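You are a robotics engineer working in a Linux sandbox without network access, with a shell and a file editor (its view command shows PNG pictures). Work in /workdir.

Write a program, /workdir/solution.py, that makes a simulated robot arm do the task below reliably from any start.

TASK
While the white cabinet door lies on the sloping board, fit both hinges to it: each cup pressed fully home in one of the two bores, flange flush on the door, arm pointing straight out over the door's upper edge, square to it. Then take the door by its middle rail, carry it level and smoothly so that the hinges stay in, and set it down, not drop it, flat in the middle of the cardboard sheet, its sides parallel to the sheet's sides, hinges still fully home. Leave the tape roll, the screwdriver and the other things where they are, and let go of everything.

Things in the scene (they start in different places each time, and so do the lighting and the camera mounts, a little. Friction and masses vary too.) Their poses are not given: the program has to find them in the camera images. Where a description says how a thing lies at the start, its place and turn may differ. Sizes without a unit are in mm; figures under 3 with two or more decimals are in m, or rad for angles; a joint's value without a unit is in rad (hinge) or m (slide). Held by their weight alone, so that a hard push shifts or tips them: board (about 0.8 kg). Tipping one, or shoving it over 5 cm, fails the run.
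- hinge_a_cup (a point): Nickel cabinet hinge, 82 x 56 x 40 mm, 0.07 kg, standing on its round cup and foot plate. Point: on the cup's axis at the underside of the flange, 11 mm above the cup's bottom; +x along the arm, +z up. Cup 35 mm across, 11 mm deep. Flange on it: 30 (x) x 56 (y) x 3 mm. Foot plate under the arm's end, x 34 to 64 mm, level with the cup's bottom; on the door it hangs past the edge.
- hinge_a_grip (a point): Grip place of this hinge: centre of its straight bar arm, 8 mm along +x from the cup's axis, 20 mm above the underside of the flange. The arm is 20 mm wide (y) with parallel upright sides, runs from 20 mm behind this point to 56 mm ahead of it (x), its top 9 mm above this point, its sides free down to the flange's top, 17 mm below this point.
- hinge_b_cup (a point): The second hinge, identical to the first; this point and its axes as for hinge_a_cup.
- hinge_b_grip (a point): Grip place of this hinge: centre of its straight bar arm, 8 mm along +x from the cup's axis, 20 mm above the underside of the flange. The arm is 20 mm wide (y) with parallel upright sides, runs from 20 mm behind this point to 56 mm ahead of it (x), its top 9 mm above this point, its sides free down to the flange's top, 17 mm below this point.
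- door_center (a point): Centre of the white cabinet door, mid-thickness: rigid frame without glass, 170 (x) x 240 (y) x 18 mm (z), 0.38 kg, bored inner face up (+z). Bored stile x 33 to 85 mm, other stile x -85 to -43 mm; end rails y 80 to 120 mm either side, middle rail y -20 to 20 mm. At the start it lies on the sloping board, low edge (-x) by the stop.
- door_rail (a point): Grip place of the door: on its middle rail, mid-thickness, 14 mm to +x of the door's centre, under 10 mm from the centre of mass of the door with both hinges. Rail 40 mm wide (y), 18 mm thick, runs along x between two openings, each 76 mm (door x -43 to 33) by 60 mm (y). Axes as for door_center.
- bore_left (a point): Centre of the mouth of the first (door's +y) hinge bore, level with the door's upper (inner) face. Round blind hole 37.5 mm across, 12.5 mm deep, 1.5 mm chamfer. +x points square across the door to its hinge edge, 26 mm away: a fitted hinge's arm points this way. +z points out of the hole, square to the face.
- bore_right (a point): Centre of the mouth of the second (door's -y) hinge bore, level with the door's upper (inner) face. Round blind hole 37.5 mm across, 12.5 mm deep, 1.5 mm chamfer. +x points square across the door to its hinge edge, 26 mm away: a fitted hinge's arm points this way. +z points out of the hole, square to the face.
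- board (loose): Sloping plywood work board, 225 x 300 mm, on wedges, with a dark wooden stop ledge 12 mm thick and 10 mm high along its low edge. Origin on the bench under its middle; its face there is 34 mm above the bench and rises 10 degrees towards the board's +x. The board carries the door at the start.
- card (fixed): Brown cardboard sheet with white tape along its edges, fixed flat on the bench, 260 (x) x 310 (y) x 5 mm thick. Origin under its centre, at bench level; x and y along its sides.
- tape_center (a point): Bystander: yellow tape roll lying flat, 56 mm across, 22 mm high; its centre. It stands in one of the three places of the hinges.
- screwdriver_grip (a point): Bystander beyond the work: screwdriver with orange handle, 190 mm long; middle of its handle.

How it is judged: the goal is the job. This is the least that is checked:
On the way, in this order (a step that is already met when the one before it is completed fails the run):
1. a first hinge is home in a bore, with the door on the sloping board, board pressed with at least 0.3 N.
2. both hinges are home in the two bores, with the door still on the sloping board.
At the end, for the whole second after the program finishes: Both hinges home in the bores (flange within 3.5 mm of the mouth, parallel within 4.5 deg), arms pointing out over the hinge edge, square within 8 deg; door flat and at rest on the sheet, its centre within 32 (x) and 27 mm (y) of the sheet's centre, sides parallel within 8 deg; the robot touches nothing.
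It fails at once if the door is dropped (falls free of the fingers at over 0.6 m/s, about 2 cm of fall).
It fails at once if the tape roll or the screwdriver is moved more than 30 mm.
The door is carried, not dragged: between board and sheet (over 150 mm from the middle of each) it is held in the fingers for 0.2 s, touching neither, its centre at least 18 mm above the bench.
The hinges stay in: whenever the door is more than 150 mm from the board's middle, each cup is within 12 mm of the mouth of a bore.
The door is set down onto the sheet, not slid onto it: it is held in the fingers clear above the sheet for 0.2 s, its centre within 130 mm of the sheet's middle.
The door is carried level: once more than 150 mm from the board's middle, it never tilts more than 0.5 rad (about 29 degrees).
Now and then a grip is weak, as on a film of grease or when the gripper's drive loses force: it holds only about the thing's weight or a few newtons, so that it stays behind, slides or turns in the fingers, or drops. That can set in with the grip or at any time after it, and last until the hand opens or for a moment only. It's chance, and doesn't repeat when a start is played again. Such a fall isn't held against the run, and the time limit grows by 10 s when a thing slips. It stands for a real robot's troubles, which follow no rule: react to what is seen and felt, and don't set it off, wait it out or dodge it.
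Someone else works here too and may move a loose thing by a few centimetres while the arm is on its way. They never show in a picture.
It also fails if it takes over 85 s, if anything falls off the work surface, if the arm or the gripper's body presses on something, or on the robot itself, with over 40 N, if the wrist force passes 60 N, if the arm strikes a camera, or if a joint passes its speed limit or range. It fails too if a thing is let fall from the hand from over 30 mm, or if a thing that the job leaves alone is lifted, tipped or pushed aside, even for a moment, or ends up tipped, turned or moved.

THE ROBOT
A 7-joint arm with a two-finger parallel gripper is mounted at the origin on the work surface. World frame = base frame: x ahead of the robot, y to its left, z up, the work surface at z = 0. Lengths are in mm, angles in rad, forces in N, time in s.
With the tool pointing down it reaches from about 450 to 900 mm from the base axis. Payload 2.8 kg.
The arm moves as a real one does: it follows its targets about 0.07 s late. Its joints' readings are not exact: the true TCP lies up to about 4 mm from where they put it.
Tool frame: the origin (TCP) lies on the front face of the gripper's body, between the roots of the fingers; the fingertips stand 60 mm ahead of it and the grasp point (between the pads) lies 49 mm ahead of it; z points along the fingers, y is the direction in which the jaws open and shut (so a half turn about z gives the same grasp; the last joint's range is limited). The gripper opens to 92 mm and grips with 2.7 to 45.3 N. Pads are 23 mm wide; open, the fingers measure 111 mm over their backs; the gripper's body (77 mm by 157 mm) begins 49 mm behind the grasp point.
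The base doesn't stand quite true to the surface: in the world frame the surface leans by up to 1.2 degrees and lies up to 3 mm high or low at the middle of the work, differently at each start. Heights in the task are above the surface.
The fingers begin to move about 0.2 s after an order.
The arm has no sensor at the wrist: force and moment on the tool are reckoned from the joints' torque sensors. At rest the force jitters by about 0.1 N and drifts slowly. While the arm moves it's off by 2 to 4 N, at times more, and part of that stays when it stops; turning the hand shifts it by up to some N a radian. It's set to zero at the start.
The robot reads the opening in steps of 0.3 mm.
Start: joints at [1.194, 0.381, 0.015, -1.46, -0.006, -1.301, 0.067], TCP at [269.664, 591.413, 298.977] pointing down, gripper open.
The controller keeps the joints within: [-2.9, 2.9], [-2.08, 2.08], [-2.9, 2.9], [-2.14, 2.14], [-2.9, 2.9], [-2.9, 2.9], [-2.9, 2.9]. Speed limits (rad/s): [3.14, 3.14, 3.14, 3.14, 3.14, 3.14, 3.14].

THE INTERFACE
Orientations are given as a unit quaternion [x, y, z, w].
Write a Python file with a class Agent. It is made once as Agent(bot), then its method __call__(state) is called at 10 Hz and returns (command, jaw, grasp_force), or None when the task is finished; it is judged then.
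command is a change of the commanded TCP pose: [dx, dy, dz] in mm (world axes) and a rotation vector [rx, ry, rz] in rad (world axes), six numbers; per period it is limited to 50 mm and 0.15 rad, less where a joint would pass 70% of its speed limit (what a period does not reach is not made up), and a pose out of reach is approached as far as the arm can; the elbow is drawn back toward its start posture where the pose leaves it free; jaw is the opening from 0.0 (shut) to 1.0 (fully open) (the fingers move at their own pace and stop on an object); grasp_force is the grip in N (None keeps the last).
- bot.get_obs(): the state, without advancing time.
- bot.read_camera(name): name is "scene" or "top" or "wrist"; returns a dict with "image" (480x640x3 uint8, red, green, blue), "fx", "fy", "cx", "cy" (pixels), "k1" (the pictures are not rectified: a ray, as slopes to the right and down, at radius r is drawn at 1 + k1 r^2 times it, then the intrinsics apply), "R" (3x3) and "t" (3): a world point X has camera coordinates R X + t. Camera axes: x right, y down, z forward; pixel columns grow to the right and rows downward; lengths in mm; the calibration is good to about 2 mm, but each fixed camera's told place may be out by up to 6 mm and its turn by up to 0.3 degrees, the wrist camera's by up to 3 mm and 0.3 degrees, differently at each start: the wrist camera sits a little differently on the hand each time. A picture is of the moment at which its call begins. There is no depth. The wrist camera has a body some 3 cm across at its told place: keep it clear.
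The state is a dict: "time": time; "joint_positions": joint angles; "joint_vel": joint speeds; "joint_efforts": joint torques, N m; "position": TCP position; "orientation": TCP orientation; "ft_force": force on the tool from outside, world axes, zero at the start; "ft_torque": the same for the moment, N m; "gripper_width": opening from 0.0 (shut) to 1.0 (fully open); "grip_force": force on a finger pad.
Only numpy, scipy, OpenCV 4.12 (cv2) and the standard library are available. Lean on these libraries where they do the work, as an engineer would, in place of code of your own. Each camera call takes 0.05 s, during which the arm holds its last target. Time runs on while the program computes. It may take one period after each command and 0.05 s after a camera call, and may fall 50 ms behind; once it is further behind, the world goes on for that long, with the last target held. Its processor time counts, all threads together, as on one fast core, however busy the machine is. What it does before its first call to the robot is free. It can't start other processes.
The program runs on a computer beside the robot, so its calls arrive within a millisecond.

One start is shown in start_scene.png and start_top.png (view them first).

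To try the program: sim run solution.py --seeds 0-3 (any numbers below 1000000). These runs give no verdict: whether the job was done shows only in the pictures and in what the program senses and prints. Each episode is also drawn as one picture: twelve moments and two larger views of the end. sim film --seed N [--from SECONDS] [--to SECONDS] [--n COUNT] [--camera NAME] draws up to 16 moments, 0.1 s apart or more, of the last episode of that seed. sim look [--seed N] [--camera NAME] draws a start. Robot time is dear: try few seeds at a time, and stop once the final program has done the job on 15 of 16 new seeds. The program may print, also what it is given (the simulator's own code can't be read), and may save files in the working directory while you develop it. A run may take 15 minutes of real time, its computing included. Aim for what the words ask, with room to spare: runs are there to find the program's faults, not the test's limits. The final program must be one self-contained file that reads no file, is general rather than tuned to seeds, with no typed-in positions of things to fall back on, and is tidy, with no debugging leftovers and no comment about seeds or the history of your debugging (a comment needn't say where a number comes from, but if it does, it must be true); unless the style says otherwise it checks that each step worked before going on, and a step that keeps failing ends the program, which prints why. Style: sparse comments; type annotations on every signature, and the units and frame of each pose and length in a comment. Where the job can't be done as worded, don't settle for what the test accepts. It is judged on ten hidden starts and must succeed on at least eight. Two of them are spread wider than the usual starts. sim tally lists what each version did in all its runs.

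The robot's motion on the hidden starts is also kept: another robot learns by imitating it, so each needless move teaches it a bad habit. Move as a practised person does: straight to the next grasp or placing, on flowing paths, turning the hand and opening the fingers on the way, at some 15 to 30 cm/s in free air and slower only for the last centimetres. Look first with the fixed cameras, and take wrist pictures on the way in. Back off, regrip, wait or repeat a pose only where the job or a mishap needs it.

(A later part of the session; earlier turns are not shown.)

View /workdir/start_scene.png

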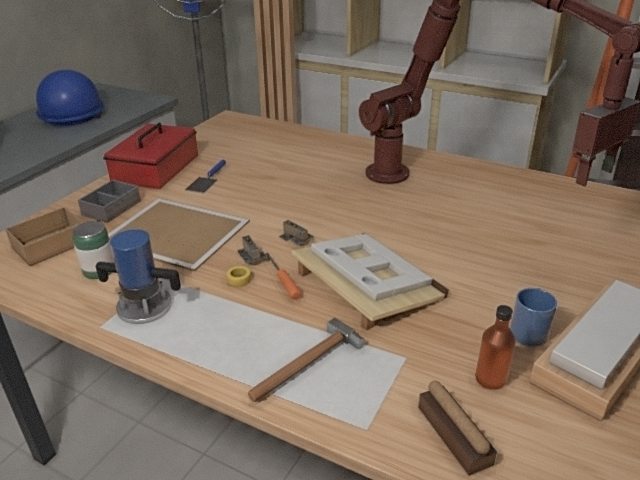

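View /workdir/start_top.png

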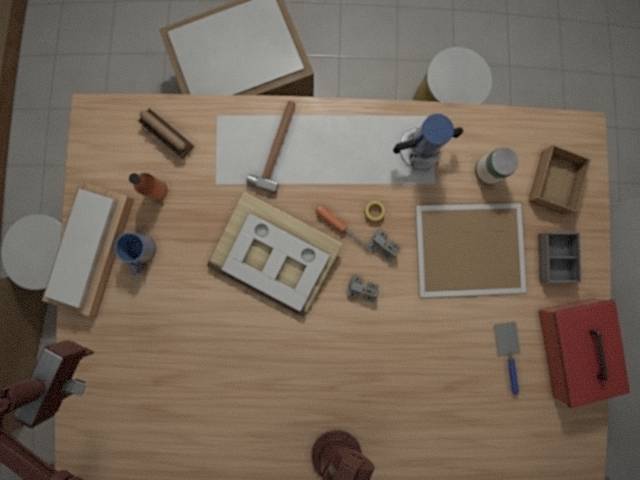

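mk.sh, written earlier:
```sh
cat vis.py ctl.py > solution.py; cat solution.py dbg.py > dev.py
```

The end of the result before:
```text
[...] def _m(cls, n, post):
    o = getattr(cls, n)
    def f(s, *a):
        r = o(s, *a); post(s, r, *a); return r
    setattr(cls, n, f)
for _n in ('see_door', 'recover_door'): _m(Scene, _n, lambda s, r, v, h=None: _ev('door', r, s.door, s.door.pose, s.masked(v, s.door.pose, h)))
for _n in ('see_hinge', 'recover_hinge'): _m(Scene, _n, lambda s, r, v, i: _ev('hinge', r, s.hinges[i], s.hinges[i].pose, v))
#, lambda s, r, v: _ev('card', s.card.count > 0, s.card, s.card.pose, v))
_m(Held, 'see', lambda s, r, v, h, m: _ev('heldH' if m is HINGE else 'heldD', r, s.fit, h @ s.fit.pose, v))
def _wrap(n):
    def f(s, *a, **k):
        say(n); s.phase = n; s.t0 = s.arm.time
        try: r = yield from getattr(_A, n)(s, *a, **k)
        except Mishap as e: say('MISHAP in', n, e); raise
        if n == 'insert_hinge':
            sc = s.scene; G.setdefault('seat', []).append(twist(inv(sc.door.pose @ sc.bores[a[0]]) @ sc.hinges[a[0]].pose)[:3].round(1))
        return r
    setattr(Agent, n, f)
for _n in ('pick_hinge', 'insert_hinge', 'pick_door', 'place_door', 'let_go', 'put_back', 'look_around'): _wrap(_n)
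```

```bash
cd /workdir && cp vis.py vis_bak.py && cp ctl.py ctl_bak.py && cat > ed.py <<'EOF'
def edit(name, pairs):
    s = open(name).read()
    for a, b in pairs:
        assert s.count(a) == 1, (s.count(a), a)
        s = s.replace(a, b)
    open(name, 'w').write(s)

edit('vis.py', [
("SLOPE = np.radians(10.0)\n", "SLOPE = np.radians(10.0)  # of the board\n"),
("""-> Array:
    out = np.eye(4)
""", """-> Array:
    \"\"\"Pose from a shift (mm) and a rotation vector (rad), both in the parent frame.\"\"\"
    out = np.eye(4)
"""),
("""points: Array) -> Array:
    return points @""", """points: Array) -> Array:
    \"\"\"Points (mm) from a pose's body frame into its parent frame.\"\"\"
    return points @"""),
("""    return float(np.arctan2(frame[1, 0]""", """    \"\"\"Turn of a pose about its parent frame's z, rad.\"\"\"
    return float(np.arctan2(frame[1, 0]"""),
("""    return float(np.arccos(np.clip(frame[2, 2]""", """    \"\"\"Lean of a pose from its parent frame's z, rad.\"\"\"
    return float(np.arccos(np.clip(frame[2, 2]"""),
("        self.from_world = inv(self.camera)\n", "        self.from_world = inv(self.camera)  # world to camera, mm\n"),
("""    return x - half, x + half""", """    \"\"\"A square about a point, mm, body frame.\"\"\"
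    return x - half, x + half"""),
("class Model:\n    edges: Array\n", "class Model:\n    edges: Array  # mm, body frame\n"),
("# by cell size", "# by cell size in mm"),
("BORE_RIMS = np", "# The things as the cameras see them: mm, each in its body frame; the fingers in the tool frame.\nBORE_RIMS = np"),
("""    \"\"\"The model's edge samples that neither the mask nor the body itself hides.\"\"\"""",
 """    \"\"\"Edge samples of the model at a pose (mm, world) that neither the mask nor the body hides.\"\"\""""),
("""    \"\"\"Per sample: pixels to the picture's edge along the normal, its contrast, and the normal.\"\"\"""",
 """    \"\"\"Per sample at a pose (mm, world): pixels to the picture's edge, its contrast, and the normal.\"\"\""""),
("""    \"\"\"Robust fit of the model's edges to the picture; reaches are search widths in pixels.\"\"\"""",
 """    \"\"\"Robust edge fit from a start pose (mm, world); reaches are search widths in pixels.\"\"\""""),
("""Zero-sum template of a layer; rows along y, cell in mm.""", """Zero-sum template of a layer; rows along the body's y, radius and cell in mm."""),
("""Best scores and poses of the model within span (mm) of the plane's origin, in its xy.""",
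 """Best scores and poses (mm, world) within span (mm) of the plane's origin, on a grid of cell (mm)."""),
("near a hinge pose (mm).", "near a hinge pose (mm, world)."),
("Scores and poses of likely upright hinges, best first, within span (mm) on the plane.", "Scores and poses (mm, world) of likely upright hinges, best first, within span (mm) on the plane."),
("""        found.append((float(scores[k, row, col]), plane @ pose(((col - nx) * cell, (row - ny) * cell, 0), (0, 0, yaws[k]))))
""", """        on_plane = pose(((col - nx) * cell, (row - ny) * cell, 0), (0, 0, yaws[k]))  # mm, plane frame
        found.append((float(scores[k, row, col]), plane @ on_plane))
"""),
("""    marks = np.array([(0, 22, 3), (0, -22, 3), (49, 18, -7), (49, -18, -7), (38, 0, 29), (21.5, 0, 29)])
""", """    marks = np.array([(0, 22, 3), (0, -22, 3), (49, 18, -7), (49, -18, -7),
                      (38, 0, 29), (21.5, 0, 29)])  # mm, hinge frame
"""),
("""            local = cv2.GaussianBlur(light * seen, (0, 0), 6 / cell) / (cv2.GaussianBlur(seen, (0, 0), 6 / cell) + 1e-3)
""", """            total, weight = (cv2.GaussianBlur(part, (0, 0), 6 / cell) for part in (light * seen, seen))
            local = total / (weight + 1e-3)
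"""),
])

edit('ctl.py', [
("PERIOD = 0.1\n", "PERIOD = 0.1  # s\n"),
("""def to_pose(vector: Array) -> Array:
""", """def to_pose(vector: Array) -> Array:
    \"\"\"The hand pose (mm, world frame) of such a vector.\"\"\"
"""),
("between two poses comes within a distance (mm) of a third, in plan.", "between two world poses comes within a distance (mm) of a third, in plan."),
("""    def at(self, t: float) -> Array:
""", """    def at(self, t: float) -> Array:
        \"\"\"The pose vector at time t (world frame, mm and rad).\"\"\"
"""),
("Command towards a pose vector; in free", "Command towards a pose vector (world, mm and rad); in free"),
("def slide(self, distance: float, free: bool = False)", "def slide(self, distance: float)"),
("0, 0, 0], free)", "0, 0, 0], False)"),
("self.squeeze = state[\"grip_force\"]\n", "self.squeeze = state[\"grip_force\"]  # N\n"),
("self.forces: list[Array] = []\n", "self.forces: list[Array] = []  # N, world axes, the latest readings\n"),
("by up to depth (mm) until they are pushed back with force.", "by up to depth (mm), at speed (mm/s), until pushed back with force (N)."),
("CARD_THICKNESS = 5.0  # mm\n", "CARD_THICKNESS = 5.0  # mm\nREACH_X, REACH_SPAN = 560.0, (300.0, 420.0)  # mm, world frame: middle and half sizes of the searched bench\n"),
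("IN_HAND = spread((2, 0.5, 2), (0.5, 3, 0.5))\n", "IN_HAND = spread((2, 0.5, 2), (0.5, 3, 0.5))  # body frame: play of a thing between the pads\n"),
("self.bench = np.eye(4)  # some frame on the work surface", "self.bench = np.eye(4)  # mm, world frame: some frame on the work surface"),
("""        score, door = search(top, DOOR, pose((560, 150, 42)), (300, 420), np.radians(np.arange(-78, 79, 6)), 8)[0]
""", """        \"\"\"Find everything in the top picture: the door leftwards, the sheet rightwards, the hinges between.\"\"\"
        left, right = pose((REACH_X, 150, 42)), pose((REACH_X, -150, 0))  # mm, world frame: search planes
        score, door = search(top, DOOR, left, REACH_SPAN, np.radians(np.arange(-78, 79, 6)), 8)[0]
"""),
("search(top, CARD, pose((560, -150, 0)), (300, 420), np", "search(top, CARD, right, REACH_SPAN, np"),
("between = pose((580, (door[1, 3] + card[1, 3]) / 2, 11))\n", "between = pose((REACH_X + 20, (door[1, 3] + card[1, 3]) / 2, 11))  # mm, world frame\n"),
("""        self.camera_in_hand = TOOL_IN_HAND @ inv(fit.pose if fit.support > 0.45 else tool) @ view.camera
""", """        seen = fit.pose if fit.support > 0.45 else tool  # mm, world frame
        self.camera_in_hand = TOOL_IN_HAND @ inv(seen) @ view.camera  # mm, hand frame
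"""),
("@ self.camera_in_hand  # camera frame", "@ self.camera_in_hand  # mm, camera frame"),
("How many edge samples a wrist picture would show now.", "How many edge samples of a thing at that pose (mm, world) a wrist picture would show now."),
("and the hand's pose at its moment.", "and the hand's pose (mm, world) at its moment."),
("self.hinges[index].pose)\n        return bool(np.linalg.norm(off[:2]) < 4", "self.hinges[index].pose)  # mm, bore frame\n        return bool(np.linalg.norm(off[:2]) < 4"),
("off = twist(inv(self.door_goal()) @ self.door.pose)\n", "off = twist(inv(self.door_goal()) @ self.door.pose)  # mm, goal frame\n"),
("The pose laid flat at a height", "The pose (mm, world) laid flat at a height"),
("may have moved to that pose.", "may have moved to that pose (mm, world)."),
("Search within span (mm) on a plane for a hinge that is not the other one.", "Search within span (mm) on a plane (mm, world) for a hinge that is not the other one."),
("""            fit = refine(view, HINGE, Estimate(known.pose, known.cov + spread((0.8, 0.8, 0.8), (0.2, 0.2, 0.4))), (6, 3, 2))
        if fit.support < GOOD_FIT:
            fit = best(fit, self.find_hinge(view, index, known.pose @ pose((25, 0, 0)), 80, spread((3, 3, 3), (1, 1, 3))))
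""", """            prior = Estimate(known.pose, known.cov + spread((0.8, 0.8, 0.8), (0.2, 0.2, 0.4)))
            fit = refine(view, HINGE, prior, (6, 3, 2))
        if fit.support < GOOD_FIT:
            middle = known.pose @ pose((25, 0, 0))  # mm, world frame
            fit = best(fit, self.find_hinge(view, index, middle, 80, spread((3, 3, 3), (1, 1, 3))))
"""),
("The door's place on the sheet, less what the top camera was out by for the other things.", "The door's pose on the sheet (mm, world), allowing for the top camera's error on the other things."),
("""        for height in (12, 28, 44):
            for _, frame in search(view, DOOR, self.flat(self.door.pose, height), (130, 130), np.radians(np.arange(-45, 46, 5)), 6, 2):
""", """        yaws = np.radians(np.arange(-45, 46, 5))
        for height in (12, 28, 44):  # mm above the bench
            for _, frame in search(view, DOOR, self.flat(self.door.pose, height), (130, 130), yaws, 6, 2):
"""),
("for height in (11, 32, 53, 74):\n", "for height in (11, 32, 53, 74):  # mm above the bench\n"),
("Update the pose in the hand, allowing for a slide or turn between the pads.", "Update the pose in the hand (hand: mm, world), allowing for a slide or turn between the pads."),
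("""        def goal() -> Array:
            return scene.door.pose @""", """        def goal() -> Array:  # hand pose, mm, world frame
            return scene.door.pose @"""),
("""        def goal() -> Array:
            return scene.door_goal()""", """        def goal() -> Array:  # hand pose, mm, world frame
            return scene.door_goal()"""),
("def follow(hand: Array) -> None:\n", "def follow(hand: Array) -> None:  # hand: mm, world frame\n"),
("for retreat in (0, 50, 110):\n", "for retreat in (0, 50, 110):  # mm, along the hand's axis\n"),
("""            if sunk > (4 if just_lifted else 9) or turned > (0.12 if just_lifted or wrist_reach(goal()) < 415 else 0.35):
""", """            can_lean = not just_lifted and wrist_reach(goal()) > 415
            if sunk > (4 if just_lifted else 9) or turned > (0.35 if can_lean else 0.12):
"""),
("""        route = Route(22, max(held.origin[2, 3], scene.bench[2, 3] + 40) + 48, 14, speed=220, accel=400, end_speed=10, look_speed=50)
""", """        height = max(held.origin[2, 3], scene.bench[2, 3] + 40) + 48  # mm, world z
        route = Route(22, height, 14, speed=220, accel=400, end_speed=10, look_speed=50)
"""),
("last = None if held is None else arm.hand @ held.fit.pose\n", "last = None if held is None else arm.hand @ held.fit.pose  # mm, world frame\n"),
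("scene.hinges[index].pose @ HINGE_GRIP\n        if arm", "scene.hinges[index].pose @ HINGE_GRIP  # mm, world\n        if arm"),
("if is_door else held.taken)\n", "if is_door else held.taken)  # hand pose, mm, world frame\n"),
("to_pose(arm.target))[:3, 3]\n", "to_pose(arm.target))[:3, 3]  # mm, frame of that pose\n"),
("floor = rest[2, 3] - (3 if is_door else 0)\n", "floor = rest[2, 3] - (3 if is_door else 0)  # mm, world z\n"),
("last = scene.door.pose if index is None else scene.hinges[index].pose\n", "last = scene.door.pose if index is None else scene.hinges[index].pose  # mm, world frame\n"),
("for height in (220, 310):\n", "for height in (220, 310):  # mm, world z\n"),
("""        raise Mishap("the door with its hinges is not to be found" if index is None else "the hinge is not to be found upright")
""", """        raise Mishap("the door or a hinge is not to be found" if index is None else "the hinge is not found upright")
"""),
])
EOF
python3 ed.py && sh mk.sh && awk 'length>120{print FILENAME": "FNR": "length}' solution.py; python3 -m pyflakes solution.py 2>&1 | head; cat t1.py; sim tally
```

```text
def _tamper(s, st, r):
    k = G.setdefault('k', int(abs(s.bot.pics[0]['t'][0] * 10)) % 3)
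    if s.phase == 'insert_hinge' and 'done' not in G and st['time'] - s.t0 > (0.7, 1.1, 1.5)[k]:
        G['n'] = G.get('n', 0) + 1
        if G['n'] > 2: G['done'] = 1; print('dropped at', st['time'], st['position'])
        else: return r[0], 23 / 92, r[2]
    return r
Agent.tamper = _tamper
version 1, probe.py: 16 runs, on seeds 0-15; peak wrist force 0 N, highest fall 0 mm, largest shift of a thing to be left alone 0 mm
version 2, probe2.py: 1 runs, on seeds 1; peak wrist force 2 N, highest fall 0 mm, largest shift of a thing to be left alone 0 mm
version 3, dev.py: 1 runs, on seeds 1; peak wrist force 10 N, highest fall 0 mm, largest shift of a thing to be left alone 0 mm
version 4, dev.py: 2 runs, on seeds 12-13; peak wrist force 27 N, highest fall 1 mm, largest shift of a thing to be left alone 0 mm
version 5, dev.py: 4 runs, on seeds 0-3; peak wrist force 21 N, highest fall 2 mm, largest shift of a thing to be left alone 0 mm
version 6, dev.py: 1 runs, on seeds 0; peak wrist force 8 N, highest fall 1 mm, largest shift of a thing to be left alone 0 mm
version 7, dev.py: 6 runs, on seeds 4-9; peak wrist force 27 N, highest fall 5 mm, largest shift of a thing to be left alone 15 mm
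version 8, dev.py: 6 runs, on seeds 20-25; peak wrist force 10 N, highest fall 1 mm, largest shift of a thing to be left alone 0 mm
version 9, dev1.py: 4 runs, on seeds 20-23; peak wrist force 11 N, highest fall 36 mm, largest shift of a thing to be left alone 0 mm
version 10, dev2.py: 3 runs, on seeds 21-23; peak wrist force 9 N, highest fall 30 mm, largest shift of a thing to be left alone 0 mm
The program as it stands hasn't run.
```

```bash
cd /workdir && sim tally --help; sim run --help; ls; ls -t d | head -30
```

```text
usage: sim tally [-h] [program]

positional arguments:
  program

options:
  -h, --help  show this help message and exit
usage: sim run [-h] [--seeds SEEDS] [--film] program

positional arguments:
  program

options:
  -h, --help     show this help message and exit
  --seeds SEEDS
  --film
a.py
b.py
ba.py
c.py
ctl.py
ctl_bak.py
d
dbg.py
dev.py
dev1.py
dev2.py
dv.py
e.py
ed.py
f.py
g.py
h.py
i.py
kin.py
m_scene0.png
m_scene1.png
m_top0.png
m_top1.png
mk.sh
mont.py
o.txt
old
pics
probe.py
probe2.py
show.py
solution.py
start_scene.png
start_top.png
t1.py
t2.py
v.png
v0.png
v1.png
v2.png
vis.py
vis_bak.py
r_794_5760.txt
r_794_5760.pkl
i_794_5760
r_486_5656.txt
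r_486_5656.pkl
i_486_5656
r_598_5942.txt
r_598_5942.pkl
i_598_5942
r_418_5671.txt
r_418_5671.pkl
r_721_5812.txt
r_721_5812.pkl
i_721_5812
r_720_5574.txt
r_720_5574.pkl
i_720_5574
i_418_5671
i_312_5802
i_759_5887
i_597_5798
i_649_5704
i_426_5864
i_661_5871
i_570_5839
p2.pkl
s15.pkl
s14.pkl
s13.pkl
s12.pkl
```

```bash
cd /workdir && cat o.txt | tail -30; ls -lt d/*.pkl | head -24; sim tally dev.py | tail -12
```

```text
seed 21: ran (23.72 s, 0.42 s of it while the program computed)
  peaks (forces smoothed over 0.04 s; joint_speed as a share of its limit): {'wrist_N': 9.08, 'joint_speed': 0.57}
  printed:
    weak at 18.2167 [413.24 140.98 142.97]
    Done: both hinges are home and the door lies on the sheet.
    tag 598_5942 maxcpu 0.128 door [0.6 1.4 3.4][0.2 1.1 0.1] toperr [ -5. -10.] [-8. -9.] [-7. -6.]
    hinges [-1.  -0.3  0.3][0.5 0.3 0.3] [-1.  -0.1  0.4][-0.4  0.3 -0.1] seats [ 0.4  0.1 -0. ] [-0.1  0.3 -0.2]
seed 22: ran (45.32 s, 2.92 s of it while the program computed)
  peaks (forces smoothed over 0.04 s; joint_speed as a share of its limit): {'wrist_N': 7.09, 'joint_speed': 0.47}
  printed:
    weak at 22.7417 [ 487.15 -228.14  137.57]
    Mishap at 23.0 s: it slipped out of the fingers.
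    Done: both hinges are home and the door lies on the sheet.
    tag 794_5760 maxcpu 2.989 door [ 2.  -1.2  2.7][-0.4  0.7 -0.3] toperr [ 2. -1.] [ 2. -4.] [-0. -0.]
    hinges [ 0.1  0.1 -0.2][ 0.3  0.2 -0.4] [0.3 0.2 0.1][-0.1  0.1  0.4] seats [ 0.2 -0.7  0.3] [0.1 0.3 0.1] [-0.4  0.3 -1.1] [-0.4  0.1 -0.2]
seed 23: ran (37.43 s, 0.98 s of it while the program computed)
  peaks (forces smoothed over 0.04 s; joint_speed as a share of its limit): {'wrist_N': 7.13, 'joint_speed': 0.47}; upsets: ['hinge_a was moved 27 mm at 2.0 s']
  printed:
    weak at 22.7333 [ 414.18 -198.55  138.12]
    Mishap at 22.9 s: it slipped out of the fingers.
    Done: both hinges are home and the door lies on the sheet.
    tag 486_5656 maxcpu 0.639 door [ 1.2 -1.4 -4. ][ 0.5 -0.2  0.1] toperr [-3.  0.] [18. 16.] [-3.  1.]
    hinges [-0.   0.4 -0. ][ 0.4  0.3 -0.2] [0.8 0.1 0.1][-0.5  0.3 -4.5] seats [0.3 0.8 0.6] [0.1 0.7 0.9] [-0.3  0.   0.7]
seed 21 drawn, picture: /workdir/pics/film_44_21.png
seed 22 drawn, picture: /workdir/pics/film_44_22.png
seed 23 drawn, picture: /workdir/pics/film_44_23.png
3 run
-rw-r--r-- 1 agent agent  4738438 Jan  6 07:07 d/r_794_5760.pkl
-rw-r--r-- 1 agent agent  4150075 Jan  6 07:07 d/r_486_5656.pkl
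-rw-r--r-- 1 agent agent  2420473 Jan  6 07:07 d/r_598_5942.pkl
-rw-r--r-- 1 agent agent   604576 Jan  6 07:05 d/r_418_5671.pkl
-rw-r--r-- 1 agent agent  2466898 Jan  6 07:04 d/r_721_5812.pkl
-rw-r--r-- 1 agent agent  2207882 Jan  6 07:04 d/r_720_5574.pkl
-rw-r--r-- 1 agent agent 27839499 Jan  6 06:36 d/p2.pkl
-rw-r--r-- 1 agent agent  2766466 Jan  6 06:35 d/s15.pkl
-rw-r--r-- 1 agent agent  2766466 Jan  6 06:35 d/s14.pkl
-rw-r--r-- 1 agent agent  2766466 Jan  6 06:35 d/s13.pkl
-rw-r--r-- 1 agent agent  2766466 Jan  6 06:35 d/s12.pkl
-rw-r--r-- 1 agent agent  2766466 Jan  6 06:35 d/s11.pkl
-rw-r--r-- 1 agent agent  2766466 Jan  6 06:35 d/s10.pkl
-rw-r--r-- 1 agent agent  2766466 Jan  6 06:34 d/s9.pkl
-rw-r--r-- 1 agent agent  2766466 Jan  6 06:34 d/s8.pkl
-rw-r--r-- 1 agent agent  2766466 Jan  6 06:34 d/s7.pkl
-rw-r--r-- 1 agent agent  2766466 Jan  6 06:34 d/s6.pkl
-rw-r--r-- 1 agent agent  2766466 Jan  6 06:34 d/s5.pkl
-rw-r--r-- 1 agent agent  2766466 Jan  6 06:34 d/s4.pkl
-rw-r--r-- 1 agent agent  2766466 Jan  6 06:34 d/s3.pkl
-rw-r--r-- 1 agent agent  2766466 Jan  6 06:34 d/s2.pkl
-rw-r--r-- 1 agent agent  2766466 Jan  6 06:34 d/s1.pkl
-rw-r--r-- 1 agent agent  2766466 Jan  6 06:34 d/s0.pkl
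version 1, probe.py: 16 runs, on seeds 0-15; peak wrist force 0 N, highest fall 0 mm, largest shift of a thing to be left alone 0 mm
version 2, probe2.py: 1 runs, on seeds 1; peak wrist force 2 N, highest fall 0 mm, largest shift of a thing to be left alone 0 mm
version 3, dev.py: 1 runs, on seeds 1; peak wrist force 10 N, highest fall 0 mm, largest shift of a thing to be left alone 0 mm
version 4, dev.py: 2 runs, on seeds 12-13; peak wrist force 27 N, highest fall 1 mm, largest shift of a thing to be left alone 0 mm
version 5, dev.py: 4 runs, on seeds 0-3; peak wrist force 21 N, highest fall 2 mm, largest shift of a thing to be left alone 0 mm
version 6, dev.py: 1 runs, on seeds 0; peak wrist force 8 N, highest fall 1 mm, largest shift of a thing to be left alone 0 mm
version 7, dev.py: 6 runs, on seeds 4-9; peak wrist force 27 N, highest fall 5 mm, largest shift of a thing to be left alone 15 mm
version 8, dev.py: 6 runs, on seeds 20-25; peak wrist force 10 N, highest fall 1 mm, largest shift of a thing to be left alone 0 mm
version 9, dev1.py: 4 runs, on seeds 20-23; peak wrist force 11 N, highest fall 36 mm, largest shift of a thing to be left alone 0 mm
version 10, dev2.py: 3 runs, on seeds 21-23; peak wrist force 9 N, highest fall 30 mm, largest shift of a thing to be left alone 0 mm
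The program as it stands hasn't run.
```

```bash
cd /workdir && ls -t pics | head -40; ls old | head; grep -l "seed 7: ran" /tmp/bash_jobs.*/*/stdout 2>/dev/null | head; for f in $(grep -l "seed 7: ran" /tmp/bash_jobs.*/*/stdout 2>/dev/null); do grep -A1 "^seed .: ran" $f | cut -c1-300 | tail -20; done
```

```text
film_44_23.png
film_44_22.png
film_44_21.png
film_41_23.png
film_41_22.png
film_41_21.png
film_41_20.png
film_37_25.png
film_37_24.png
film_37_23.png
film_37_22.png
film_37_21.png
film_37_20.png
film_31_9.png
film_31_8.png
film_31_7.png
film_31_6.png
film_31_5.png
film_31_4.png
part_0_2.png
film_25_0.png
film_24_3.png
film_24_2.png
film_24_1.png
film_24_0.png
film_20_13.png
film_20_12.png
film_18_1.png
look_61.png
look_60.png
look_59.png
look_58.png
look_57.png
look_56.png
look_55.png
look_54.png
look_53.png
look_52.png
look_51.png
look_50.png
r_312_5802.pkl
r_312_5802.txt
r_426_5864.pkl
r_426_5864.txt
r_535_5819.pkl
r_535_5819.txt
r_570_5839.pkl
r_570_5839.txt
r_597_5798.pkl
r_597_5798.txt
```

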